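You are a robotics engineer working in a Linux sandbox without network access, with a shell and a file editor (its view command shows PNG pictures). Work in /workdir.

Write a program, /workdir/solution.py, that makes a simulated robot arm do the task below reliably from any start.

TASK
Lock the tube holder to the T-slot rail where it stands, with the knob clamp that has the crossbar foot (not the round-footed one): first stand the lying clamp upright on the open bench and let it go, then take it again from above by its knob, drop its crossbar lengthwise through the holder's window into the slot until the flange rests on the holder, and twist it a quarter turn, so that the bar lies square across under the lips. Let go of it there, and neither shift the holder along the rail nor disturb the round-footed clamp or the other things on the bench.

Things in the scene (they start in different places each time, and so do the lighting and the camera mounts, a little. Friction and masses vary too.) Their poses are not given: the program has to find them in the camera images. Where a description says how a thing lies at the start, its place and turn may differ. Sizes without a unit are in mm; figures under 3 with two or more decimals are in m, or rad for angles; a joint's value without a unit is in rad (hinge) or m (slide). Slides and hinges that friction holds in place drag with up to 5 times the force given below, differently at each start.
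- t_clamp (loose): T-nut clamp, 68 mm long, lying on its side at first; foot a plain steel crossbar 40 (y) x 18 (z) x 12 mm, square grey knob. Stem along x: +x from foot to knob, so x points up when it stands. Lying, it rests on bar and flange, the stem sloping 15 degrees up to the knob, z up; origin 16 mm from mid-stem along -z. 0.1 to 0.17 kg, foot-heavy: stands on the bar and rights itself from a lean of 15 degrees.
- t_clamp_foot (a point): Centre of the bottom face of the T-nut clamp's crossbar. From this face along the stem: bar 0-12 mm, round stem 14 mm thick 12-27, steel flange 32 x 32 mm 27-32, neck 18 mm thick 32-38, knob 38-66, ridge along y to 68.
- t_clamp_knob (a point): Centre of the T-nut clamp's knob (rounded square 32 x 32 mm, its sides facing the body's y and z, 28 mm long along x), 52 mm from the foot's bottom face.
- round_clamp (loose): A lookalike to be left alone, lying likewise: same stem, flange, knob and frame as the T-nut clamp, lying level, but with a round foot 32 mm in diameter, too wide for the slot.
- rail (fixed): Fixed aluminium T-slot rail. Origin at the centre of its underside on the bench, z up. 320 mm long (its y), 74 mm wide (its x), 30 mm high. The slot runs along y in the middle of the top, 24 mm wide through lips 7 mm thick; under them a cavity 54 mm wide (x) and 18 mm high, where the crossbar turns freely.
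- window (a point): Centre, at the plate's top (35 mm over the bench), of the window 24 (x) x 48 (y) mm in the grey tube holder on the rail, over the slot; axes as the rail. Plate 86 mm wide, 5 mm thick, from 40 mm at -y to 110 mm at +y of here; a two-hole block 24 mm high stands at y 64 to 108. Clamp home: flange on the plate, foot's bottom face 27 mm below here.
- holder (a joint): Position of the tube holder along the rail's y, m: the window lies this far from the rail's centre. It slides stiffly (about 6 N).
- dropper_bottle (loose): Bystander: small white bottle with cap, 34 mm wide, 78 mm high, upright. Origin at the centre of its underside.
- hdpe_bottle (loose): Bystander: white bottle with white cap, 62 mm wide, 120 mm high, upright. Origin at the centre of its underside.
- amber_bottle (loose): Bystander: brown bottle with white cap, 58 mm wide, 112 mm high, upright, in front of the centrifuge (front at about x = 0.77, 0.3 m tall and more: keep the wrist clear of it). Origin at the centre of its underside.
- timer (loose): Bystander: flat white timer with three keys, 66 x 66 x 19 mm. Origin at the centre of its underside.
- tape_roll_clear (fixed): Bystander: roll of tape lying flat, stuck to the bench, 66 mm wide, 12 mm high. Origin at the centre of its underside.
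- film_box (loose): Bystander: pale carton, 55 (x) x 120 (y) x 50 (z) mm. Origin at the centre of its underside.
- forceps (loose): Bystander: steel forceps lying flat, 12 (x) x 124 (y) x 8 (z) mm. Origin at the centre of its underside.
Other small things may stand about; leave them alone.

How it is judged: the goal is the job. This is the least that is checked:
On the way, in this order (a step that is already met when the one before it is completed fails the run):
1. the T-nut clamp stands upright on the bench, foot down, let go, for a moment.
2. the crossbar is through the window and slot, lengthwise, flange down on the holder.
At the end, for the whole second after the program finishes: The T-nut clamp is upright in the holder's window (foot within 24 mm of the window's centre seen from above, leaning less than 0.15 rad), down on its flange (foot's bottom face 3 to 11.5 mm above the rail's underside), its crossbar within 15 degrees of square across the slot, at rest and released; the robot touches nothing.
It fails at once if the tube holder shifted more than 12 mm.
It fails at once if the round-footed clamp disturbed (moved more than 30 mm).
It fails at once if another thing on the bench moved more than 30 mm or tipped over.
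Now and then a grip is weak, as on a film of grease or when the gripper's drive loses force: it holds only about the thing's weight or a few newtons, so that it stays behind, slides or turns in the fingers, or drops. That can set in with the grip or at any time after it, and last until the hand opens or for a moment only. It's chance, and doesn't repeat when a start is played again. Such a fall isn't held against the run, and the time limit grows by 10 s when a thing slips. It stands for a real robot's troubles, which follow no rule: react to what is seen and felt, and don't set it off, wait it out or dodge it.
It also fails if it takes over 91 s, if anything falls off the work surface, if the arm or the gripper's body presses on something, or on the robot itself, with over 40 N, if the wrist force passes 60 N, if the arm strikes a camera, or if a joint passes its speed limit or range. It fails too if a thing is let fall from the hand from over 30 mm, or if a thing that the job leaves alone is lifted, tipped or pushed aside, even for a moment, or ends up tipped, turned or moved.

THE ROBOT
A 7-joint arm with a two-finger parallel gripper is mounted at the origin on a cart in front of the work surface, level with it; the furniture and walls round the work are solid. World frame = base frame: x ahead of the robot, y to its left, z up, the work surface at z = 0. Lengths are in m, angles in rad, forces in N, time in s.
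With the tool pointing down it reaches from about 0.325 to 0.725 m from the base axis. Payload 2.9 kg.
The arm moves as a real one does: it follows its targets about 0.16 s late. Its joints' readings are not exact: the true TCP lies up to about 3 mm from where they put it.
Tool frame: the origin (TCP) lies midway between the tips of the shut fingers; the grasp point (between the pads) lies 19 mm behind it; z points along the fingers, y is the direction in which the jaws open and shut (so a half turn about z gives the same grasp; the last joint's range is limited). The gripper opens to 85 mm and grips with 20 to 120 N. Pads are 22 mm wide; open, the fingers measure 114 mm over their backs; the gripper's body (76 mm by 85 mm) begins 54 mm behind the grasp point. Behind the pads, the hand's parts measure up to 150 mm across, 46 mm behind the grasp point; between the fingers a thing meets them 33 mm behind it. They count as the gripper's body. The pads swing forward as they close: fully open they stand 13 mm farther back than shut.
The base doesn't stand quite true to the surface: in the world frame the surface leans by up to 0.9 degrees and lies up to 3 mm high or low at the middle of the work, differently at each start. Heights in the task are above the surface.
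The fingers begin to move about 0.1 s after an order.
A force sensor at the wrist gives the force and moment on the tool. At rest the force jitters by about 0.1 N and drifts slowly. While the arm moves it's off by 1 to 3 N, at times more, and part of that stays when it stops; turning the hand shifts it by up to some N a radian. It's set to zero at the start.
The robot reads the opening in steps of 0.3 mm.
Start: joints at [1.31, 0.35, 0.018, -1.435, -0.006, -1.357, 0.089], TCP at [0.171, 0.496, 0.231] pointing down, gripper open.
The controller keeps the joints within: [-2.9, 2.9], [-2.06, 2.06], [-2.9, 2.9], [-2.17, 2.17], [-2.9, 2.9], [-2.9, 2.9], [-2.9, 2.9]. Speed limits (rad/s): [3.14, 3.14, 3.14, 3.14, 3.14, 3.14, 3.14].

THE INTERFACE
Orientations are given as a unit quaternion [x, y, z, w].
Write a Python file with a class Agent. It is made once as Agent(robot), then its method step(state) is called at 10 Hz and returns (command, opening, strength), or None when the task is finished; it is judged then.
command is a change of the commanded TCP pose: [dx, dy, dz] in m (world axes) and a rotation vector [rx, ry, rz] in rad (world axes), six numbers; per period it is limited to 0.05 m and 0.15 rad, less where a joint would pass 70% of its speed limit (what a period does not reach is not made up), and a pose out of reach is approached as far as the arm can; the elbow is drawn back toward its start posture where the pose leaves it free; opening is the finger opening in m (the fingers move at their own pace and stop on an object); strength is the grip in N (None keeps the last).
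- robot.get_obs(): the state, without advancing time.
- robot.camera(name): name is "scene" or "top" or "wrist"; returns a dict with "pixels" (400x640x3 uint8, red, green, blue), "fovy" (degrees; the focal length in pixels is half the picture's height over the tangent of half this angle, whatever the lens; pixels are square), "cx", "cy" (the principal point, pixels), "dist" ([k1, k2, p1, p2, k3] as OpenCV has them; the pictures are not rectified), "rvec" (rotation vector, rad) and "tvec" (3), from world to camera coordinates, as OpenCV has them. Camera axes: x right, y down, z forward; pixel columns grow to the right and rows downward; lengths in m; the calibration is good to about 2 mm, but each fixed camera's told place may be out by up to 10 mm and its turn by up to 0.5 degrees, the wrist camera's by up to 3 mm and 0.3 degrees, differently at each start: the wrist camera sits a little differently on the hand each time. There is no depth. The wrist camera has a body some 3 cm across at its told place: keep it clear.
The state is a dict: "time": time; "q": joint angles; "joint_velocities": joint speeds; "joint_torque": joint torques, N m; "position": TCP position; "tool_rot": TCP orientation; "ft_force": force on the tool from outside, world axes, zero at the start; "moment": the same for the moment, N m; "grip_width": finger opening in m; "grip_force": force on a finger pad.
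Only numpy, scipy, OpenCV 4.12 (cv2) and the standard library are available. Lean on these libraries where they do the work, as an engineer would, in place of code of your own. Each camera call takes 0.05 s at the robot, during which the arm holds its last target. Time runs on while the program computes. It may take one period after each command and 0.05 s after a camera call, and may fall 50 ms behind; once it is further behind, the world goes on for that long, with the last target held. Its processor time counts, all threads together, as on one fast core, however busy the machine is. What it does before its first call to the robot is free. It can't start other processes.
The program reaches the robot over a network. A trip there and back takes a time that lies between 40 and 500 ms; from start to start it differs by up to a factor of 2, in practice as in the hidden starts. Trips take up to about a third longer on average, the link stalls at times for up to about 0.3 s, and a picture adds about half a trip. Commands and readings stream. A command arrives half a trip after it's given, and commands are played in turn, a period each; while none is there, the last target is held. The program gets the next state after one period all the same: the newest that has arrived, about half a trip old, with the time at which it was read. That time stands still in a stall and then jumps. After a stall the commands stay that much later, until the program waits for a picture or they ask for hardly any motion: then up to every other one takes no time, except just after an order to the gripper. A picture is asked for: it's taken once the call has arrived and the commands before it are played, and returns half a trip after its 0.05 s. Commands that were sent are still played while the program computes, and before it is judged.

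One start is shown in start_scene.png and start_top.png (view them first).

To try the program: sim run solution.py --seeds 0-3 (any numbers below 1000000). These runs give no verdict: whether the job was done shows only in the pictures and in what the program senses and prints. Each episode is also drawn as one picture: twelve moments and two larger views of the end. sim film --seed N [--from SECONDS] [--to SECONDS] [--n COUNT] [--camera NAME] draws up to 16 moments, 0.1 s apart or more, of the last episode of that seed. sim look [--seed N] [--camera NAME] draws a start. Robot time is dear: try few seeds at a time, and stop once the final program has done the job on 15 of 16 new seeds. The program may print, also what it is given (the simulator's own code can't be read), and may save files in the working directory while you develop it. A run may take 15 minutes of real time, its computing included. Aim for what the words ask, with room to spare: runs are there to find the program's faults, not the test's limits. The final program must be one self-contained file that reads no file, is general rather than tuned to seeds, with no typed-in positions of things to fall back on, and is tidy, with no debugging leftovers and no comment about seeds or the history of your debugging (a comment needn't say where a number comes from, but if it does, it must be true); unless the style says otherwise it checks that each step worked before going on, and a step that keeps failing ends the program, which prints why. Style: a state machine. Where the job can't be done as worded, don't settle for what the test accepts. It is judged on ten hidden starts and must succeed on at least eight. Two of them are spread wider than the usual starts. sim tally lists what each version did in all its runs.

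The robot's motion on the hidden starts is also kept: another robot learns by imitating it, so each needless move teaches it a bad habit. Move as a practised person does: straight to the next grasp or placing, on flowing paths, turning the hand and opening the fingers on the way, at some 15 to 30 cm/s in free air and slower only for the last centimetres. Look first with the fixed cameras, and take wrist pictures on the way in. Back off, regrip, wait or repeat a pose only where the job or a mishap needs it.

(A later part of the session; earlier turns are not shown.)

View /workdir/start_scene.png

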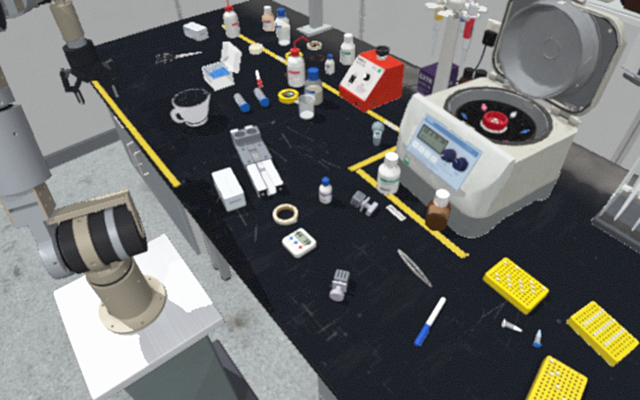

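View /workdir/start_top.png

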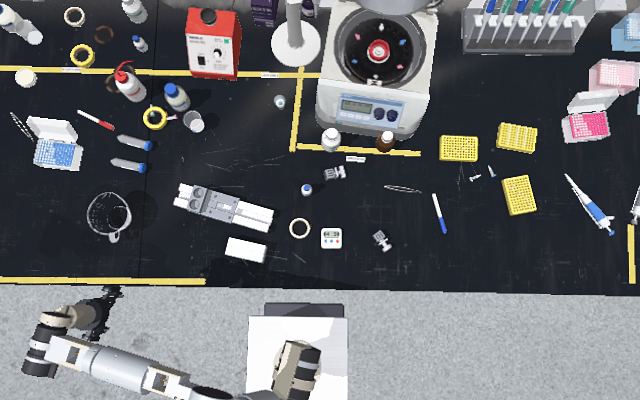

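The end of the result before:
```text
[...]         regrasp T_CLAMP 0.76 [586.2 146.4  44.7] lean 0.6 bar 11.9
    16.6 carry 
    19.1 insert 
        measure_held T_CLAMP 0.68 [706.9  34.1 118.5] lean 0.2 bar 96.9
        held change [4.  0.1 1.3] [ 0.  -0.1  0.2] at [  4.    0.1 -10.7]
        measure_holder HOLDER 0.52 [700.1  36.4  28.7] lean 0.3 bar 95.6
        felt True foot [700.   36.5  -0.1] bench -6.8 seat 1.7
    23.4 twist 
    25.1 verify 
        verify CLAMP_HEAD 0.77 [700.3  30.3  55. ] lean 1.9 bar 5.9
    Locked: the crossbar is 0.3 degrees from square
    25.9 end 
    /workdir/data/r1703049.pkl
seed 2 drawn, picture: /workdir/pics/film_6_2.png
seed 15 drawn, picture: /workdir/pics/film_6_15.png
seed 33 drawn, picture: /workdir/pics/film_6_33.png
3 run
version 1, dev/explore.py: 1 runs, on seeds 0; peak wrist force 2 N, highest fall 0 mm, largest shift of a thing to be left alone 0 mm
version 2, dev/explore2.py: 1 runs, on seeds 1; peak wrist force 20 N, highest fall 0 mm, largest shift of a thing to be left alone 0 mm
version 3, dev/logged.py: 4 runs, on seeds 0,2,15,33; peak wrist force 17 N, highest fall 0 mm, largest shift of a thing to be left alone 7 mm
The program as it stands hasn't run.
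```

```bash
cd /workdir; cat > dev/an.py <<'E'
import pickle,sys,lib as S
from lib import *
np.set_printoptions(precision=1,suppress=True,linewidth=170)
def P(st): return shift(*st['position'])@turn(*Rotation.from_quat(st['tool_rot']).as_rotvec())
for f in sys.argv[1:]:
    D=pickle.load(open(f,'rb'));print(f)
    H=[p for i,who,n,sc,p,vp in D['fits'] if who=='measure_holder']
    for i,who,name,sc,p,vp in D['fits']:
        if i<3 or name in('ROUND_CLAMP','HOLDER') or who=='find_fallen': continue
        o=D['pics'][i]['obs'];J=kinematics(o['q'])[1]
        print(' ',who,round(o['time'],2),'v',(J@o['joint_velocities'])*1e3,'obs-cam',difference(P(o),vp@inv(D['mount']))*1e3)
        if who=='verify':
            v=View(D['pics'][i]);v.pose=vp;v.ignore(CLAMP_HEAD.solids(p));s,h=locate(v,HOLDER,[H[-1]],patch(.01,.001),[.02,.02,.006,.006,.006,.1],False)
            print('   holder',round(s,2),difference(h,H[-1])*1e3,'clamp in holder',(inv(h)@p)[:3,3]*1e3)
    print('  F>4:',[(round(float(st['time']),1),n,st['ft_force'].round().tolist()) for st,t,n,o in D['log'] if norm(st['ft_force'])>4.5])
E
cat > dev/tr.py <<'E'
import pickle,sys
from lib import *
np.set_printoptions(precision=1,suppress=True,linewidth=190)
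D=pickle.load(open(sys.argv[1],'rb'))
for st,t,n,o in D['log']:
    if float(sys.argv[2])<st['time']<float(sys.argv[3]): print(f"{st['time']:.2f}",n,t[:3,3]*1e3,st['position']*1e3,st['ft_force'],f"{o*1e3:.0f} {st['grip_width']*1e3:.1f} {st['grip_force']:.0f}",(st['joint_velocities']*1e3).round())
E
python3 dev/an.py data/r*.pkl; python3 dev/tr.py data/r1703049.pkl 5 27; sim film --seed 33 --from 5 --to 11 --n 12 --camera scene
```

```bash
cd /workdir; python3 dev/show.py data/r1703049.pkl data/r1700027.pkl
```

View /workdir/m.png

```text
data/r1696411.pkl
  approach 4.77 v [ -3.   -3.8 -11.6 -12.   13.2   8.6] obs-cam [-0.3 -0.7 -2.4 -1.9  2.2  2.2]
  measure_held 8.49 v [ 5.8 30.2 -0.8 47.9 -9.8 17.8] obs-cam [ 1.3  5.5 -0.1 13.2 -3.5  0.5]
  regrasp 11.93 v [   1.5  -45.     3.9 -141.4   33.2  -40.5] obs-cam [  0.3  -3.8   1.4 -23.8   5.6  -2.6]
  measure_held 16.18 v [ 4.3  0.2 -2.9 -3.8 -5.2 -6.6] obs-cam [ 0.7  0.6 -0.3 -0.6 -1.4 -0.5]
  verify 23.11 v [-2.   0.2  5.1 -1.2  5.2  2.6] obs-cam [ 0.2 -1.9  2.6 -0.6  1.5 -2.9]
   holder 0.58 [-1.  -0.3  0.2  6.9 -1.   1.6] clamp in holder [ 1.9  3.3 22.8]
  F>4: [(6.2, 'turn_upright', [0.0, 1.0, 5.0]), (6.3, 'turn_upright', [1.0, 1.0, 6.0]), (6.4, 'turn_upright', [1.0, 0.0, 5.0]), (6.5, 'turn_upright', [1.0, -0.0, 5.0]), (10.0, 'set_down', [-1.0, -1.0, 4.0]), (10.1, 'set_down', [-1.0, -1.0, 7.0]), (10.2, 'set_down', [-0.0, -1.0, 8.0]), (10.3, 'set_down', [-1.0, -1.0, 9.0]), (10.4, 'set_down', [-0.0, -1.0, 7.0]), (13.1, 'carry', [0.0, -0.0, 13.0]), (13.2, 'carry', [0.0, -0.0, 6.0]), (13.3, 'carry', [0.0, 0.0, 7.0]), (13.4, 'carry', [0.0, 0.0, 7.0]), (13.5, 'carry', [0.0, 1.0, 8.0]), (19.9, 'twist', [-1.0, -0.0, 7.0]), (20.0, 'twist', [-1.0, -0.0, 10.0]), (20.2, 'twist', [-2.0, -1.0, 13.0]), (20.3, 'twist', [-2.0, -1.0, 14.0]), (20.4, 'twist', [-2.0, -1.0, 15.0]), (20.4, 'twist', [-2.0, -1.0, 17.0]), (20.5, 'twist', [-0.0, -1.0, 17.0]), (20.7, 'twist', [1.0, -1.0, 16.0]), (20.8, 'twist', [1.0, -0.0, 16.0]), (20.9,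 'twist', [1.0, -1.0, 17.0]), (21.0, 'twist', [1.0, -0.0, 17.0]), (21.0, 'twist', [1.0, 0.0, 16.0]), (21.2, 'twist', [2.0, 1.0, 16.0]), (21.2, 'twist', [2.0, 1.0, 16.0]), (21.3, 'twist', [2.0, 2.0, 16.0]), (21.4, 'twist', [1.0, 2.0, 16.0]), (21.6, 'twist', [0.0, 3.0, 16.0]), (21.7, 'verify', [0.0, 3.0, 15.0]), (21.8, 'verify', [1.0, 3.0, 16.0]), (21.9, 'verify', [1.0, 2.0, 16.0]), (22.0, 'verify', [-0.0, 3.0, 16.0])]
data/r1700027.pkl
  approach 5.75 v [ -1.8  -6.4  -7.   -0.3   1.6 -13.7] obs-cam [-0.2 -0.9 -1.4  0.2 -0.2 -2.1]
  F>4: []
data/r1703049.pkl
  approach 6.47 v [ -3.7  -1.1 -22.6   1.9  19.1  -1. ] obs-cam [-0.4  0.1 -2.5  0.2  2.2 -0.1]
  measure_held 11.61 v [ 0.3  2.5 -8.1  9.7 -4.4 -0.9] obs-cam [-0.1  0.4 -1.5  1.  -0.9 -0.2]
  regrasp 15.42 v [-13.4 103.9  -3.2 187.3  23.9 129.3] obs-cam [-1.1  8.3  0.1 26.7  3.8  9.4]
  measure_held 19.57 v [-3.5 12.7 -8.2  6.2  9.6 14.3] obs-cam [-0.4  1.5 -1.1  0.9  1.   1.8]
  verify 26.22 v [-2.2 21.9  9.2  1.9  7.2 32.7] obs-cam [-0.4  3.   2.5  1.2  1.   3.8]
   holder 0.4 [ 0.7 -0.5  0.   4.4  2.2  7.5] clamp in holder [-1.3 -5.3 26.3]
  F>4: [(8.0, 'turn_upright', [0.0, 1.0, 8.0]), (8.2, 'turn_upright', [-2.0, 0.0, 17.0]), (8.3, 'turn_upright', [-1.0, 0.0, 17.0]), (8.4, 'turn_upright', [-1.0, -0.0, 13.0]), (13.3, 'set_down', [-1.0, 0.0, 5.0]), (16.5, 'regrasp', [-3.0, -1.0, 4.0]), (16.6, 'carry', [1.0, 1.0, 8.0]), (16.7, 'carry', [1.0, 1.0, 5.0]), (16.8, 'carry', [0.0, 2.0, 6.0]), (16.9, 'carry', [0.0, 2.0, 7.0]), (17.0, 'carry', [2.0, 1.0, 4.0]), (23.4, 'twist', [-2.0, -0.0, 8.0]), (23.4, 'twist', [-3.0, -0.0, 10.0]), (23.5, 'twist', [-1.0, -0.0, 9.0]), (23.6, 'twist', [0.0, -0.0, 8.0]), (23.7, 'twist', [1.0, 0.0, 8.0]), (23.8, 'twist', [0.0, -0.0, 7.0]), (23.9, 'twist', [1.0, -1.0, 6.0]), (24.0, 'twist', [2.0, -1.0, 6.0]), (24.1, 'twist', [1.0, -2.0, 6.0]), (24.2, 'twist', [0.0, -2.0, 6.0]), (24.3, 'twist', [1.0, -2.0, 6.0]), (24.4, 'twist', [0.0, -2.0, 6.0]), (24.5, 'twist', [1.0, -2.0, 5.0]), (24.6, 'twist',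 [0.0, -2.0, 6.0]), (24.8, 'twist', [0.0, -3.0, 5.0]), (24.9, 'twist', [0.0, -2.0, 6.0]), (24.9, 'twist', [-0.0, -3.0, 6.0]), (25.1, 'verify', [-0.0, -2.0, 7.0]), (25.1, 'verify', [-0.0, -2.0, 6.0]), (25.2, 'verify', [0.0, -2.0, 6.0])]
data/r1703356.pkl
  approach 5.51 v [  2.7 -10.1  -2.9  -9.   -2.3  -9.1] obs-cam [ 1.  -2.1 -0.4 -0.5 -3.2 -5.1]
  measure_held 9.04 v [-1.3  5.3 -1.1 27.5 26.5 15.4] obs-cam [-0.6  0.4 -0.1  7.4  8.8  1.9]
  regrasp 12.52 v [ -2.8  -3.7  -4.2 -27.2 -29.5  -6. ] obs-cam [ -0.5  -1.1   0.3 -12.8 -18.6  -1.4]
  measure_held 17.13 v [-1.5  2.4 -3.6  3.9  2.6  0.7] obs-cam [-0.1 -0.1 -0.5 -0.2 -0.   0. ]
  verify 24.35 v [-2.7 -0.5  6.8 -2.3 10.8  1.1] obs-cam [-0.2  0.1  2.3  0.2  1.1  0.2]
   holder 0.55 [-0.  -0.2 -0.9  4.3  2.3  4.9] clamp in holder [-2.2 -2.5 23.9]
  F>4: [(6.8, 'turn_upright', [-1.0, 1.0, 4.0]), (6.9, 'turn_upright', [-1.0, 0.0, 5.0]), (6.9, 'turn_upright', [-1.0, 0.0, 6.0]), (7.0, 'turn_upright', [-2.0, 1.0, 7.0]), (10.5, 'set_down', [1.0, -1.0, 5.0]), (10.6, 'set_down', [2.0, -1.0, 10.0]), (10.7, 'set_down', [3.0, -1.0, 11.0]), (10.8, 'set_down', [3.0, -2.0, 15.0]), (10.9, 'set_down', [3.0, -2.0, 13.0]), (13.8, 'carry', [0.0, -1.0, 7.0]), (13.9, 'carry', [0.0, 1.0, 6.0])]
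5.13 approach [ 638.  -138.3  164. ] [586.  -73.1 174.7] [ 1.2  0.4 -0.3] 48 48.1 0 [-442.  355.  104.  561.   27. -240.  650.]
5.20 approach [ 649.6 -154.   161.5] [594.3 -84.2 173.6] [ 0.8  0.6 -0.5] 48 48.1 0 [-441.  362.  116.  587.   19. -257.  666.]
5.31 approach [ 658.7 -166.3  156.4] [ 607.7 -102.2  171.9] [ 0.8 -0.2 -0.3] 48 48.1 0 [-441.  379.  134.  637.    4. -288.  694.]
5.42 approach [ 664.  -173.6  147.3] [ 621.2 -120.1  170.1] [-0.7 -0.1 -0.4] 48 48.1 0 [-441.  398.  156.  693.   -0. -320.  720.]
5.53 approach [ 665.9 -176.2  134.6] [ 634.5 -137.2  167.9] [-0.2  0.1  0.8] 48 48.1 0 [-426.  404.  178.  711.    0. -319.  712.]
5.61 approach [ 666.2 -176.6  120.3] [ 644.8 -149.7  165.1] [0.7 0.1 0. ] 48 48.1 0 [-402.  380.  189.  646.  -43. -211.  653.]
5.72 approach [ 666.2 -176.6  106.8] [ 653.8 -166.9  159.4] [0.9 0.1 0.5] 48 48.1 0 [-358.  291.  186.  407.  -75. -118.  491.]
5.82 approach [ 666.2 -176.6   97.1] [ 658.1 -178.   150.9] [ 0.5 -0.4  0.6] 48 48.1 0 [-143.  185.  181.  129.  -64.    2.  307.]
5.92 approach [ 666.2 -176.6   92.2] [ 661.9 -180.2  138.4] [-0.3 -0.9 -0.5] 48 48.1 0 [ -63.  137.  164.   -1. -100.  218.  143.]
6.03 approach [ 666.2 -176.6   90.9] [ 666.5 -179.4  126.5] [ 0.3 -0.1  0.4] 48 48.1 0 [ -14.   90.  154. -173.  -92.  259.   78.]
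6.12 approach [ 666.2 -176.6   90.9] [ 666.9 -177.9  112.3] [ 0.6 -0.  -0.6] 48 48.1 0 [ -20.   61.  142. -190. -100.  231.   56.]
6.22 pick [ 666.3 -176.6   88.3] [ 666.8 -177.   101.8] [ 0.2  0.  -0.8] 48 48.1 0 [ -31.   26.  135. -138. -104.  161.   49.]
6.63 pick [ 666.4 -176.6   80.2] [ 666.1 -176.5   89.2] [ 0.4 -0.1 -0.3] 48 48.1 0 [ -7.  -0.  20.  -9. -17.   6.   6.]
6.63 pick [ 666.6 -176.5   69.4] [ 666.1 -176.5   89.2] [ 0.4 -0.1 -0.3] 48 48.1 0 [ -7.  -0.  20.  -9. -17.   6.   6.]
6.81 pick [ 666.7 -176.5   58.6] [ 666.  -176.5   87.5] [ 0.4 -0.3 -0.1] 48 48.1 0 [-22.   2.  59. -33. -43.  27.  28.]
6.92 pick [ 666.6 -176.7   47.1] [ 666.  -176.6   85.9] [ 0.2 -0.1 -0. ] 48 48.1 0 [-20.  -0.  57. -41. -45.  59.  40.]
7.04 pick [ 665.9 -177.3   34.3] [ 666.6 -176.6   81.6] [ 0.4 -0.7  0. ] 48 48.1 0 [-32.   0.  89. -96. -60. 139.  78.]
7.13 pick [ 665.1 -178.    22.7] [ 667.4 -176.7   77.1] [-0.  -0.3 -0.4] 48 48.1 0 [ -36.   -0.   96. -113.  -62.  172.   93.]
7.22 pick [ 664.6 -178.5   14.7] [ 668.2 -177.    71. ] [ 0.7 -0.7  0.5] 48 48.1 0 [ -38.   74.   97. -122.  -61.  190.   92.]
7.33 pick [ 664.3 -178.7   10.4] [ 667.7 -176.9   56.5] [-0.4 -0.5 -0.6] 48 48.1 0 [ -38.  103.   95. -142.  -63.  222.   72.]
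7.42 pick [ 664.2 -178.8    9.1] [ 667.  -177.2   44.2] [-0.3 -0.3 -0.3] 48 48.1 0 [ -41.  103.   91. -149.  -64.  232.   52.]
7.53 pick [ 664.2 -178.8    9.1] [ 666.  -177.7   31.5] [ 0.1 -0.2 -1.1] 0 48.1 0 [ -42.   85.   88. -136.  -65.  208.   40.]
7.62 pick [ 664.2 -178.8    9.1] [ 665.2 -178.2   22.3] [ 0.3 -0.8 -0.5] 0 48.1 0 [ -41.   59.   86. -105.  -68.  161.   37.]
7.72 pick [ 664.2 -178.8    9.1] [ 664.7 -178.6   15. ] [ 0.3 -0.3 -0.3] 0 48.1 0 [-39.  25.  84. -68. -71.  96.  37.]
7.82 pick [ 664.2 -178.8    9.1] [ 664.6 -178.8   11.9] [ 0.4  0.  -0.6] 0 48.1 0 [-37.   2.  82. -44. -71.  51.  36.]
7.93 pick [ 664.2 -178.8    9.1] [ 664.4 -178.9    9.8] [ 0.2 -0.2 -0.1] 0 34.7 0 [-35.   1.  79. -30. -68.  20.  35.]
8.03 turn_upright [ 664.2 -178.8   10.7] [ 664.5 -179.     9.6] [0.1 0.5 8. ] 0 30.9 63 [-28. -16.  71. -10. -64.  -6.  36.]
8.25 turn_upright [ 664.2 -178.8   17.2] [ 664.4 -179.1    9.4] [-1.6  0.5 17.4] 0 30.9 64 [-32. -15.  69. -17. -58.   0.  30.]
8.35 turn_upright [ 664.2 -178.8   30.2] [ 664.5 -179.1    9.4] [-1.2  0.4 16.6] 0 30.9 64 [-26. -13.  58. -15. -49.   2.  30.]
8.43 turn_upright [ 664.2 -178.8   48.1] [ 664.5 -179.     9.5] [-0.7 -0.2 13.1] 0 30.9 63 [-30. -18.  64. -16. -49.   2.  32.]
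8.55 turn_upright [ 664.2 -178.8   67.5] [ 664.5 -178.9    9.9] [ 0.1 -0.1 -0.3] 0 30.9 62 [-48. -27.  75. -14. -28.  -2.  18.]
8.62 turn_upright [ 664.1 -178.3   86.5] [ 662.3 -178.6   13. ] [ 0.7 -0.7 -2.9] 0 30.9 62 [ -27. -121.   67.    5.  -58. -187.   27.]
8.73 turn_upright [ 663.4 -175.4  102.9] [ 660.4 -177.9   26.8] [ 0.  -0.7 -2.6] 0 30.9 62 [ -33. -190.   67.  123.  -63. -281.   20.]
8.83 turn_upright [ 661.4 -167.4  113.9] [ 662.3 -178.5   46.5] [ 0.   0.  -0.7] 0 30.9 62 [ -33. -196.   67.  172.  -66. -317.   12.]
8.91 turn_upright [ 658.  -153.8  118.9] [ 662.7 -178.6   60.3] [ 0.4  0.4 -1.4] 0 30.9 62 [ -29. -167.   73.  173.  -65. -348.   10.]
9.03 turn_upright [ 653.7 -136.6  120. ] [ 662.5 -177.9   80.8] [ 0.3 -0.7 -1.4] 0 30.9 62 [  10. -135.   70.  197. -101. -355.    9.]
9.14 turn_upright [ 649.2 -118.3  120. ] [ 660.9 -177.    97.7] [-0.2 -1.5 -0.5] 0 30.9 61 [ 109.  -60.   32.  171. -220. -370.    2.]
9.24 turn_upright [ 644.6 -100.1  120. ] [ 658.7 -170.5  108. ] [-0.1 -0.8 -1.3] 0 30.9 61 [ 289.    4.    9.  122. -340. -369.    1.]
9.34 turn_upright [640.1 -81.8 120. ] [ 655.9 -157.5  115.5] [-0.6 -1.  -1.8] 0 30.9 61 [ 438.   -2.    1.   54. -451. -342.   -0.]
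9.45 turn_upright [635.5 -63.5 120. ] [ 653.4 -137.8  121.6] [ 0.5 -0.6 -1.1] 0 30.9 61 [ 545.   79.  -46.   -5. -496. -303.  -17.]
9.55 turn_upright [631.  -45.3 120. ] [ 651.4 -119.2  124.1] [ 0.3 -0.3 -1.2] 0 30.9 61 [ 580.   94.  -85.  -28. -533. -232.   -8.]
9.64 turn_upright [626.4 -27.  120. ] [ 648.1 -102.2  124.9] [ 1.2  0.7 -1. ] 0 30.9 61 [ 598.  114. -101. -123. -517. -209.   -2.]
9.74 turn_upright [621.9  -8.7 120. ] [643.6 -83.5 124.5] [-0.4 -0.6 -2.2] 0 30.9 61 [ 611.  116. -118. -164. -515. -170.    0.]
9.83 turn_upright [617.3   9.5 120. ] [639.4 -66.6 124.3] [ 0.1  0.1 -1.2] 0 30.9 61 [ 617.  121. -130. -195. -507. -138.   26.]
9.95 turn_upright [612.8  27.8 120. ] [634.  -45.  123.9] [ 0.1 -0.4 -1.1] 0 30.9 61 [ 622.  131. -142. -227. -495. -104.   49.]
10.04 turn_upright [608.2  46.  120. ] [629.8 -28.  123.6] [-0.3 -0.9 -1.5] 0 30.9 61 [ 623.  140. -149. -245. -486.  -84.   66.]
10.15 turn_upright [603.7  64.3 120. ] [624.8  -8.1 123.3] [ 0.7  0.1 -2.1] 0 30.9 61 [ 623.  154. -159. -263. -475.  -63.   90.]
10.23 turn_upright [599.1  82.6 120. ] [621.    7.3 123. ] [ 0.8  0.3 -2.6] 0 30.9 61 [ 624.  167. -164. -270. -467.  -53.  107.]
10.35 turn_upright [594.6 100.8 120. ] [615.5  29.4 122.7] [ 0.3  0.3 -3. ] 0 30.9 61 [ 626.  186. -170. -275. -458.  -42.  133.]
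10.44 turn_upright [590.4 117.4 118.6] [611.2  47.1 122.4] [ 0.   0.4 -2.2] 0 30.9 61 [ 627.  203. -175. -275. -450.  -37.  150.]
10.54 turn_upright [587.5 129.3 113.5] [606.3  67.2 122.1] [ 0.4  0.1 -1.7] 0 30.9 61 [ 631.  223. -178. -270. -442.  -37.  171.]
10.64 turn_upright [586.  135.2 103.7] [601.3  87.7 121.6] [ 0.2  0.6 -1.6] 0 30.9 61 [ 579.  244. -175. -258. -427.  -32.  188.]
10.74 turn_upright [585.6 136.7  90.2] [596.7 104.8 121. ] [ 1.  -0.4 -1.4] 0 30.9 61 [ 530.  259. -175. -230. -394.  -33.  199.]
10.85 turn_upright [585.6 136.7  76.8] [592.1 122.3 118.1] [ 0.1  0.1 -1.1] 0 30.9 62 [ 416.  268. -134. -161. -291.  -11.  199.]
10.92 turn_upright [585.6 136.7  67.1] [589.9 130.8 114.6] [ 0.1  1.1 -1. ] 0 30.9 62 [ 313.  268. -104. -105. -211.    1.  191.]
11.03 turn_upright [585.6 136.7  62.2] [587.  138.3 105.2] [-0.4  1.3 -2. ] 0 30.9 62 [119. 287. -71. -25. -72.   1. 170.]
11.13 turn_upright [585.6 136.7  61. ] [585.6 138.   94. ] [-0.4  0.4 -1. ] 0 30.9 62 [ 25. 267. -37.  -1. -12.  65. 147.]
11.24 turn_upright [585.6 136.7  61. ] [584.8 135.9  80. ] [ 0.1 -0.8 -2. ] 0 30.9 62 [ -2. 221. -13.  45.  -6.  66. 110.]
11.32 set_down [585.6 136.7  58.7] [585.8 135.5  72.6] [ 0.1  0.2 -1.9] 0 30.9 62 [  2. 154. -19.  73.  -1.  47.  71.]
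11.71 set_down [585.6 136.7  54.1] [586.  136.4  62.1] [ 0.2  0.1 -1.5] 0 30.9 62 [ 6.  7. -9.  7. 13.  6. -1.]
11.80 set_down [585.6 136.7  49.5] [586.  136.5  61.8] [ 0.1  0.  -1.4] 0 30.9 62 [  6.  16. -12.  13.  10.   4.  -0.]
11.91 set_down [585.6 136.7  47.2] [586.  136.6  60.4] [ 0.1 -0.2 -1. ] 0 30.9 62 [  9.  60. -17.  33.  17.   5.   0.]
12.00 set_down [585.6 136.7  46.5] [586.  136.7  57.5] [ 0.4  0.  -1.5] 0 30.9 62 [  6.  89. -15.  44.  20.   3.   6.]
12.10 set_down [585.6 136.7  45.8] [585.9 136.7  53.5] [-0.1  0.2 -1.8] 0 30.9 62 [  6.  93. -12.  45.  21.   3.   7.]
12.21 set_down [585.6 136.7  45.1] [585.8 136.6  50. ] [ 0.1  0.2 -1.4] 0 30.9 62 [  8.  68. -22.  37.  20.   5.   2.]
12.31 set_down [585.6 136.7  44.4] [585.8 136.6  48.1] [-0.  -0.2 -1.2] 0 30.9 62 [ 11.  39. -25.  24.  24.  10.  -0.]
12.38 set_down [585.6 136.7  43.7] [585.8 136.7  47.3] [ 0.2 -0.2 -1.4] 0 30.9 62 [ 12.  29. -27.  19.  24.  12.   1.]
12.50 set_down [585.6 136.7  43. ] [585.9 136.7  46.3] [ 0.2 -0.  -1.5] 0 30.9 62 [ 12.  23. -27.  14.  24.  14.  -0.]
12.62 set_down [585.6 136.7  42.3] [585.9 136.7  45.5] [ 0.3 -0.1 -1.5] 0 30.9 62 [ 10.  22. -23.  13.  23.  14.  -7.]
12.70 set_down [585.6 136.7  41.6] [585.9 136.7  44.9] [ 0.2 -0.  -1.5] 0 30.9 62 [ 11.  21. -24.  12.  23.  14.  -5.]
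12.82 set_down [585.6 136.7  40.9] [585.9 136.6  44.5] [-0.3  0.3 -0. ] 0 30.9 62 [ 12.  17. -29.  13.  15.   7. -23.]
12.92 set_down [585.6 136.7  44.5] [586.  136.6  44.5] [-0.4  0.4  2.1] 0 30.9 62 [ 10.  17. -27.  13.  15.   4. -15.]
12.94 set_down [585.6 136.7  44.5] [586.1 136.6  44.5] [-0.5  0.5  2.5] 54 30.9 62 [ 10.  17. -27.  12.  15.   3. -15.]
12.99 set_down [585.6 136.7  44.5] [586.1 136.6  44.5] [-0.8  0.5  3.7] 54 30.9 62 [ 10.  17. -26.  13.  15.   3. -15.]
12.99 set_down [585.6 136.7  44.5] [586.1 136.6  44.5] [-0.8  0.5  3.7] 54 30.9 62 [ 10.  17. -26.  13.  15.   3. -15.]
13.32 set_down [585.6 136.7  44.5] [586.4 136.5  44.5] [-0.9  0.2  5. ] 54 30.9 62 [  8.   0. -18.  -1.  17.  12.  -1.]
13.40 set_down [585.6 136.7  44.5] [586.4 136.5  44. ] [ 0.4 -0.7  0.2] 54 33.3 0 [-10.   1.  24.   8.  76. 110. -16.]
13.51 set_down [585.6 136.8  44.8] [586.2 136.7  43. ] [0.4 0.  0.1] 54 49.0 0 [ 14.   3. -19.   1.   6.   2. -10.]
13.52 set_down [585.6 137.   46.2] [586.2 136.7  43. ] [ 0.4  0.1 -0.2] 54 50.2 0 [ 14.   4. -18.  -0.   9.   1. -10.]
13.52 set_down [585.5 137.4  48.6] [586.2 136.7  43. ] [ 0.4  0.1 -0.2] 54 50.2 0 [ 14.   4. -18.  -0.   9.   1. -10.]
13.78 set_down [585.4 137.8  51.4] [586.  137.   44.1] [ 0.5 -0.1 -0.5] 54 54.1 0 [  9.   0. -18.  -1.  14.   6.  -6.]
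13.91 set_down [585.3 138.3  54.2] [586.1 137.1  43.6] [ 0.4  0.1 -0.7] 54 54.1 0 [  1.   0.  -2.  -1.  35.  48. -19.]
13.98 set_down [585.2 138.7  57. ] [585.5 136.6  42.1] [ 0.   0.1 -1.6] 54 54.1 0 [  -1. -144.    1. -122.  100.  159.  -55.]
14.11 set_down [585.1 139.2  59.8] [585.9 136.6  45.1] [ 0.1  0.8 -1. ] 54 54.1 0 [ -68. -497.  112. -275.  225.  411. -160.]
14.21 set_down [585.  139.7  62.6] [585.9 136.9  47.2] [ 0.4  0.3 -1.2] 54 54.1 0 [-160. -706.  183. -370.  331.  575. -272.]
14.29 set_down [584.9 140.1  65.4] [586.1 136.9  49.6] [ 0.1 -0.3 -0.8] 54 54.1 0 [-242. -788.  220. -392.  396.  635. -360.]
14.41 set_down [584.8 140.6  68.2] [586.  136.8  52.7] [0.6 0.2 0.2] 54 54.1 0 [-350. -797.  262. -369.  473.  646. -473.]
14.49 set_down [584.7 141.   71. ] [585.8 136.9  54.7] [ 0.4  0.3 -0.2] 54 54.1 0 [-430. -767.  293. -331.  530.  618. -554.]
14.61 set_down [584.6 141.4  73.4] [585.4 137.1  57.5] [ 0.2  0.2 -0.6] 54 54.1 0 [-543. -704.  336. -270.  620.  559. -670.]
14.72 set_down [584.5 141.7  74.8] [584.9 137.4  60. ] [ 0.7  0.8 -0.7] 54 54.1 0 [-650. -628.  383. -207.  715.  482. -778.]
14.78 set_down [584.5 141.7  75.2] [584.7 137.6  61.5] [ 0.4  0.6 -0.7] 54 54.1 0 [-707. -579.  411. -167.  773.  427. -822.]
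14.91 regrasp [584.5 141.7  75.2] [584.1 138.1  64.8] [ 0.7 -0.3  0.7] 54 54.1 0 [-830. -455.  468.  -90.  898.  297. -939.]
15.02 regrasp [584.8 142.4  73.2] [584.  138.1  67.8] [ 0.9 -0.3  0.1] 54 54.1 0 [-856. -328.  468.  -30.  919.  171. -943.]
15.52 regrasp [585.5 144.3  67.2] [582.8 142.8  74.1] [ 0.1 -0.  -0.2] 54 54.1 0 [ 57.  -8.  17.   1.  28.   4. -19.]
15.62 regrasp [586.1 145.9  59. ] [582.2 146.2  74.2] [ 0.5  1.  -0.1] 54 54.1 0 [-24.   4. -13.  -3.   7.  14.  -1.]
15.72 regrasp [586.2 146.4  50.3] [583.2 144.1  74.2] [ 0.3 -0.4 -0. ] 54 54.1 0 [-37.   0.  -1.  -0.  31.  35.  77.]
15.81 regrasp [586.2 146.4  41.5] [584.8 142.8  74.2] [-0.  -0.1 -0.1] 54 54.1 0 [  5.  20. -55.  31.  15.  22. 152.]
15.90 regrasp [586.2 146.4  34.9] [586.9 142.   70.6] [ 0.2 -0.6  0.1] 54 54.1 0 [ 23. 116. -58.  -2.  28. 112. 167.]
16.02 regrasp [586.2 146.4  32.7] [589.2 143.2  61.2] [-0.1  0.  -0.4] 54 54.1 0 [ 59. 131. -34.  -1.  18. 161.  89.]
16.11 regrasp [586.2 146.4  32.7] [590.1 145.5  54.1] [ 0.2 -0.3 -0.3] 0 54.1 0 [ 55. 125. -30. -63.   8. 161.  43.]
16.21 regrasp [586.2 146.4  32.7] [588.4 147.1  44.8] [ 0.2 -0.7  0.1] 0 54.1 0 [ 44. 102. -24. -69.   4. 136.  16.]
16.32 regrasp [586.2 146.4  32.7] [587.1 148.3  37.9] [ 0.1 -0.3 -0.2] 0 54.1 0 [ 33.  55. -18. -36.   6.  75.   2.]
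16.42 regrasp [586.2 146.4  32.7] [586.4 149.2  35.1] [ 0.  -0.4 -0.5] 0 46.9 0 [ 25.  21. -15. -14.   6.  31.   1.]
16.52 regrasp [586.2 146.4  32.7] [585.8 149.7  34.1] [-3.  -0.5  4.3] 0 32.1 3 [ 16.  -4. -12. -20.   8.  79. -87.]
16.62 carry [586.2 146.4  34.4] [587.3 149.6  34.4] [1.  1.2 8.3] 0 31.2 63 [-10.  11.   3.  26.  16. -33. -47.]
16.69 carry [586.2 146.4  40.8] [587.2 149.6  34.4] [0.6 0.9 5.4] 0 30.9 63 [  2.  -6. -12. -10.  16.  14.  -6.]
16.82 carry [586.2 146.4  53.7] [587.3 149.5  34.4] [0.4 1.6 6.3] 0 30.9 63 [-0.  1. -6.  1. 10.  1. -3.]
16.93 carry [586.2 146.4  71.5] [587.3 149.4  34.4] [0.2 2.  6.6] 0 30.9 63 [-0. -0. -7.  1. 10.  1. -6.]
17.02 carry [586.2 146.4  90.8] [586.7 148.7  34.4] [1.8 1.3 4.2] 0 30.9 62 [  -7.    0.  -14.   -4.   -1. -101.   -8.]
17.11 carry [586.6 146.  109.4] [581.2 146.1  36.2] [-0.5 -0.  -3.5] 0 30.9 62 [ -12.  -94.   -1.   65.   20. -364.  -47.]
17.22 carry [588.3 144.4 125. ] [583.1 145.5  51.8] [ 1.  -1.4 -1.9] 0 30.9 62 [  -9. -209.   -0.  175.    8. -310.  -12.]
17.31 carry [592.6 140.3 134.9] [584.6 145.3  68.7] [-0.1 -0.4 -1.3] 0 30.9 62 [   1. -202.   -0.  176.   12. -367.  -16.]
17.41 carry [599.6 133.7 139.1] [585.  145.1  87. ] [ 0.4  0.1 -1.4] 0 30.9 62 [   1. -187.    0.  204.    1. -384.  -61.]
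17.50 carry [608.  125.7 140. ] [585.7 145.3 103.2] [-0.1 -0.4 -1.1] 0 30.9 62 [ -31. -151.   55.  219.   -3. -364. -187.]
17.59 carry [616.9 117.3 140. ] [587.2 145.  116.9] [-0.1 -1.1 -0.8] 0 30.9 62 [-116.  -87.   95.  222.   -0. -309. -411.]
17.71 carry [625.8 108.9 140. ] [591.7 141.5 128.5] [-0.4 -0.4 -1.3] 0 30.9 62 [-202.    4.  162.  214.  -95. -213. -761.]
17.82 carry [634.6 100.5 140. ] [599.  134.7 136.4] [ 0.1 -0.3 -0.9] 0 30.9 62 [-252.    1.  193.  207. -127. -141. -972.]
17.92 carry [643.5  92.1 140. ] [607.2 127.5 141.1] [ 0.7  0.1 -0.4] 0 30.9 62 [ -275.    92.   217.   204.  -136.  -118. -1114.]
18.02 carry [652.4  83.7 140. ] [616.1 118.9 142.1] [ 0.5  0.5 -1.5] 0 30.9 62 [ -283.   125.   227.   222.  -149.  -112. -1192.]
18.12 carry [661.2  75.3 140. ] [624.8 110.6 142.3] [ 0.  -0.2 -1.5] 0 30.9 62 [ -278.   139.   227.   238.  -152.  -118. -1224.]
18.22 carry [670.1  66.9 140. ] [632.9 102.9 142.4] [ 0.3  0.1 -1.8] 0 30.9 62 [ -269.   150.   226.   253.  -155.  -124. -1235.]
18.32 carry [679.   58.5 140. ] [641.7  94.6 142.4] [ 0.7 -0.3 -1.8] 0 30.9 62 [ -259.   161.   224.   270.  -157.  -135. -1239.]
18.43 carry [687.5  50.4 139.5] [651.4  85.6 142.4] [-0.1 -0.6 -1.3] 0 30.9 62 [ -246.   172.   221.   290.  -161.  -148. -1244.]
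18.51 carry [694.8  43.5 136.8] [658.8  78.6 142.4] [-0.2 -0.1 -1.2] 0 30.9 62 [ -234.   182.   219.   306.  -163.  -157. -1223.]
18.60 carry [699.5  39.1 130. ] [667.   71.  142.5] [ 0.2 -0.4 -2. ] 0 30.9 62 [ -220.   189.   205.   319.  -161.  -161. -1191.]
18.73 carry [701.5  37.1 120. ] [677.6  59.3 142.3] [-0.5  0.2 -1.1] 0 30.9 62 [ -189.   196.   144.   324.  -158.  -161. -1146.]
18.82 carry [701.9  36.7 111. ] [685.   49.5 141.4] [-0.1 -0.2 -0.8] 0 30.9 62 [ -201.   197.   163.   294.  -133.  -119. -1054.]
18.91 carry [701.9  36.7 106.2] [691.6  40.2 138.5] [ 0.2  0.9 -1.2] 0 30.9 62 [-177.  181.   99.  199. -101.  -40. -842.]
19.02 carry [701.9  36.7 105. ] [696.   31.1 131.7] [ 0.4 -0.5 -1.1] 0 30.9 62 [ -36.  143.   15.   54.  -24.    2. -515.]
19.12 insert [701.9  36.7 105. ] [698.2  30.8 123.5] [ 0.4 -0.7 -2.1] 0 30.9 62 [  -2.  109.   -1.    0.   -2.  143. -240.]
19.22 insert [701.9  36.7 105. ] [701.5  31.8 116.9] [ 0.3 -0.1 -1.5] 0 30.9 62 [  24.   81.  -48.    0.   -1.  129. -105.]
19.32 insert [701.3  36.7 102.6] [703.5  31.2 112.4] [ 0.5 -0.4 -1.3] 0 30.9 62 [ 41.  45. -66. -20.   1.  69. -52.]
19.71 insert [699.5  36.4  95.5] [702.3  36.6 105.9] [ 0.2  0.1 -1.3] 0 30.9 62 [ 13.   4. -11.   0.  12.   2.  -4.]
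19.84 insert [697.5  36.2  87.1] [702.3  36.9 105.7] [ 0.3  0.  -1.4] 0 30.9 62 [  6.   3. -23.   1.  18.  16.   0.]
19.94 insert [696.6  36.1  81.2] [702.1  36.6 104.4] [ 0.1  0.1 -0.7] 0 30.9 62 [ 18.   7. -63. -55.  47.  71.  -0.]
20.04 insert [696.4  36.1  76.9] [700.9  36.4 100. ] [ 0.4 -0.  -1. ] 0 30.9 62 [  26.   17.  -92. -120.   67.  138.   41.]
20.13 insert [696.4  36.1  73.9] [699.3  36.2  93.8] [ 0.2  0.1 -1.2] 0 30.9 62 [  31.   27.  -98. -137.   72.  160.   43.]
20.24 insert [696.4  36.1  73. ] [697.7  36.1  86.5] [ 0.1  0.  -1.2] 0 30.9 62 [ 31.  34. -86. -98.  58. 136.  21.]
20.32 insert [696.4  36.1  72.2] [697.1  36.   82.4] [-0.  -0.4 -1.5] 0 30.9 62 [ 31.  33. -76. -66.  50. 110.   4.]
20.44 insert [696.4  36.1  71.5] [696.7  36.   77.2] [ 0.5 -0.4 -1.4] 0 30.9 62 [ 29.  29. -62. -30.  41.  66.   0.]
20.53 insert [696.4  36.1  70.8] [696.7  36.1  75. ] [ 0.1 -0.2 -1.4] 0 30.9 62 [ 26.  19. -54. -11.  36.  39. -19.]
20.62 insert [696.4  36.1  70.1] [696.7  36.   73.8] [ 0.  -0.3 -1. ] 0 30.9 62 [ 25.  13. -51.  -1.  36.  25. -20.]
20.73 insert [696.4  36.1  69.3] [696.7  36.   72.8] [ 0.1 -0.4 -1.2] 0 30.9 62 [ 24.  12. -46.   0.  33.  17. -20.]
20.84 insert [696.4  36.1  68.6] [696.6  36.5  71.8] [ 0.2 -0.1 -1.4] 0 30.9 62 [ 17.  11. -26.   1.  33.  16. -19.]
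20.94 insert [696.4  36.1  67.9] [696.5  37.6  70.8] [-0.1 -0.2 -1.4] 0 30.9 62 [ 25.  12. -23.   0.  32.  12. -18.]
21.04 insert [696.4  36.1  67.1] [696.4  39.1  70. ] [ 0.3  0.2 -1.6] 0 30.9 62 [ 44.  11. -61.  -1.  18.   8. -16.]
21.14 insert [696.4  36.1  66.4] [696.2  39.2  69.3] [ 0.3  0.  -1.1] 0 30.9 62 [ 31.   9. -54.   0.  26.  13. -14.]
21.24 insert [696.4  36.1  65.7] [696.   38.9  68.5] [ 0.4  0.1 -1.3] 0 30.9 62 [ 20.  10. -48.  -1.  26.  13. -15.]
21.34 insert [696.4  36.1  65. ] [695.9  38.1  67.7] [ 0.4  0.  -1.5] 0 30.9 62 [  9.  11. -44.   0.  26.  14. -14.]
21.43 insert [696.4  36.1  63.1] [695.9  37.1  67.1] [ 0.3 -0.4 -1.2] 0 30.9 62 [  8.  11. -40.   0.  26.  14. -15.]
21.55 insert [696.4  36.1  59.3] [695.8  36.3  66.2] [ 0.5 -0.3 -1.4] 0 30.9 62 [  9.  11. -36.   0.  25.  14. -13.]
21.63 insert [696.4  36.1  55.5] [695.9  35.8  65.5] [ 0.4 -0.  -1.3] 0 30.9 62 [ 10.  11. -35.   0.  24.  15. -13.]
21.74 insert [696.3  36.1  51.7] [696.   35.4  64.5] [ 0.4 -0.3 -1.1] 0 30.9 62 [ 14.  17. -35.   0.  23.  30. -12.]
21.82 insert [696.3  36.1  47.9] [696.6  35.3  63.3] [ 0.4 -0.3 -1.3] 0 30.9 62 [ 17.  28. -34.   1.  22.  50. -11.]
21.95 insert [696.3  36.2  46. ] [697.8  35.5  60.5] [-0.2 -0.3 -1.1] 0 30.9 62 [ 20.  35. -35.  -1.  20.  67. -10.]
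22.02 insert [696.3  36.2  45.3] [698.2  35.7  58.4] [-0.4  0.  -0.8] 0 30.9 62 [ 18.  36. -35. -30.  17.  71. -10.]
22.15 insert [696.3  36.2  44.6] [697.8  36.   53.1] [ 0.3 -0.5 -1.5] 0 30.9 62 [ 18.  39. -33. -42.  19.  68.  -8.]
22.23 insert [696.3  36.2  43.9] [697.3  36.2  50. ] [ 0.2  0.2 -1.9] 0 30.9 62 [ 15.  30. -30. -30.  17.  51.  -9.]
22.34 insert [696.3  36.2  43.2] [697.   36.2  47.5] [ 0.3 -0.4 -1.3] 0 30.9 62 [ 13.  16. -27. -13.  18.  28. -10.]
22.45 insert [696.3  36.2  42.5] [696.8  36.2  46.2] [ 0.4 -0.5 -1.4] 0 30.9 62 [ 12.  12. -25.  -5.  18.  19. -10.]
22.52 insert [696.3  36.2  41.8] [696.8  36.1  45.5] [ 0.4 -0.4 -1.3] 0 30.9 62 [ 12.  10. -24.  -3.  17.  16. -10.]
22.65 insert [696.3  36.2  41.1] [696.7  36.1  44.5] [ 0.5 -0.3 -1.4] 0 30.9 62 [ 11.  10. -23.  -3.  16.  14.  -9.]
22.73 insert [696.3  36.2  40.4] [696.6  36.1  43.9] [ 0.2 -0.2 -1.2] 0 30.9 62 [ 10.   9. -22.  -2.  16.  13.  -8.]
22.83 insert [696.3  36.2  39.7] [696.6  36.1  43.1] [ 0.3 -0.1 -1.2] 0 30.9 62 [ 10.  10. -20.  -1.  15.  12.  -8.]
22.95 insert [696.3  36.2  39. ] [696.5  36.1  42.3] [ 0.5 -0.3 -1.4] 0 30.9 62 [  9.   9. -19.  -2.  15.  13.  -8.]
23.05 insert [696.3  36.2  38.3] [696.6  36.1  41.6] [ 0.3 -0.3 -1.4] 0 30.9 62 [  9.   9. -18.  -2.  14.  14.  -8.]
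23.14 insert [696.3  36.2  37.7] [696.6  36.1  41.2] [-0.4 -0.1 -0.2] 0 30.9 62 [ 11.   2. -19.   3.  14.   5.  -9.]
23.24 insert [696.3  36.2  41.2] [696.6  36.1  41.2] [-1.   0.   3.6] 0 30.9 62 [ 11.   1. -19.   2.  11.   6.  -8.]
23.35 twist [696.3  36.2  41.2] [696.7  36.1  41.1] [-1.9 -0.2  7.7] 0 30.9 63 [ 12.   2. -19.   2.   9.   5.  -4.]
23.44 twist [696.3  36.5  41.2] [696.7  36.1  41. ] [-2.5 -0.1 10. ] 0 31.2 63 [ 10.  -0. -17.   1.   9.   4.  -6.]
23.53 twist [696.4  36.9  41.2] [696.7  36.1  41.1] [-1.5 -0.2  9.4] 0 31.2 63 [  6.   0. -14.   0.  12.   3.   1.]
23.63 twist [696.5  37.3  41.2] [696.6  36.1  41. ] [ 0.2 -0.1  8.4] 0 30.9 63 [ 17.   1. -34.  -1.  25.   6.  99.]
23.71 twist [696.6  37.8  41.2] [696.6  36.   41.1] [0.8 0.  8.4] 0 30.9 63 [ 33.   1. -75.   0.  61.  20. 281.]
23.83 twist [696.8  38.2  41.2] [696.5  35.5  41.1] [ 0.4 -0.3  6.6] 0 30.9 63 [  74.   17. -161.   31.  127.   10.  695.]
23.95 twist [697.1  38.6  41.2] [696.4  34.8  41.2] [ 0.6 -0.9  5.6] 0 30.9 63 [ 113.   30. -219.   46.  155.    1.  968.]
24.03 twist [697.4  38.9  41.2] [696.4  34.6  41.1] [ 1.9 -1.1  5.8] 0 30.9 63 [ 117.   34. -228.   53.  171.   -1. 1063.]
24.12 twist [697.7  39.3  41.2] [696.4  34.5  41.2] [ 1.1 -2.1  6.3] 0 30.9 63 [ 118.   37. -228.   55.  171.    0. 1108.]
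24.24 twist [698.1  39.6  41.2] [696.7  34.3  41.2] [ 0.4 -1.8  6.2] 0 30.9 63 [ 116.   41. -217.   56.  152.    0. 1135.]
24.34 twist [698.5  39.8  41.2] [697.   33.9  41.2] [ 0.6 -1.7  6.3] 0 30.9 63 [ 110.   43. -209.   58.  142.   -8. 1144.]
24.44 twist [698.9  40.   41.2] [697.2  33.6  41.2] [ 0.2 -1.8  5.8] 0 30.9 62 [ 103.   45. -198.   61.  136.  -17. 1152.]
24.52 twist [699.3  40.1  41.2] [697.3  33.4  41.2] [ 1.2 -2.4  5.2] 0 30.9 62 [  99.   46. -192.   61.  135.  -22. 1156.]
24.64 twist [699.7  40.2  41.1] [697.9  33.3  41.2] [ 0.3 -2.4  5.7] 0 30.9 63 [  91.   47. -182.   65.  139.  -17. 1161.]
24.75 twist [700.   40.2  41.1] [698.3  33.4  41.2] [ 0.  -2.5  5.4] 0 30.9 63 [  85.   48. -172.   65.  135.  -23. 1165.]
24.85 twist [700.   40.3  41.1] [698.7  33.6  41.3] [ 0.4 -2.4  5.6] 0 30.9 63 [  79.   48. -158.   64.  124.  -24. 1147.]
24.94 twist [700.   40.3  41.1] [699.   33.7  41.3] [-0.1 -2.5  6.3] 0 30.9 63 [  65.   43. -131.   57.  102.  -25. 1045.]
25.05 verify [700.   40.3  41.1] [699.4  33.9  41.3] [-0.  -2.3  6.7] 54 30.9 63 [ 33.  24. -64.  33.  47. -16. 746.]
25.13 verify [700.   40.3  41.1] [699.6  34.   41.3] [-0.2 -2.1  6.3] 54 30.9 63 [  3.   7.  -5.  12.  -0.  -7. 470.]
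25.23 verify [700.   40.3  41.1] [699.7  34.   41.3] [ 0.2 -2.2  5.8] 54 30.9 63 [  1.   0.   0.  -1.  -1.   1. 222.]
25.34 verify [700.  40.  44.] [699.5  37.9  39.9] [ 0.3  3.1 -1.6] 54 35.6 0 [-40.  14. 179. -34. 150.  -2. 199.]
25.45 verify [700.1  39.   54.1] [699.9  42.5  39.5] [ 0.9 -0.6  0.6] 54 51.7 0 [ 14.  23.  92. -14. -82.   2.  56.]
25.55 verify [700.2  37.6  68.9] [699.5  46.   39. ] [ 0.9 -0.4  0.3] 54 54.1 0 [ 12.  -1.  79.  -3. -89.  18.  39.]
25.64 verify [700.3  36.6  79.1] [698.9  45.9  38.1] [ 0.4  0.  -1. ] 54 54.1 0 [-77. -15.  68.   8. -93. -42.  33.]
25.73 verify [700.3  36.3  81.9] [697.8  42.2  40.6] [ 0.7 -0.4 -0.6] 54 54.1 0 [ -87.  -80.   79.    2.  -74. -132.   27.]
25.82 verify [700.3  36.3  81.9] [697.4  39.   48.9] [ 0.5  0.  -0.5] 54 54.1 0 [ -88. -126.   84.  124.  -78. -222.   22.]
25.93 end [700.3  36.3  81.9] [699.4  35.6  64.1] [ 0.5 -0.   0.4] 54 54.1 0 [ -84. -123.   82.  140.  -72. -226.   21.]
picture: /workdir/pics/part_0_33.png
```

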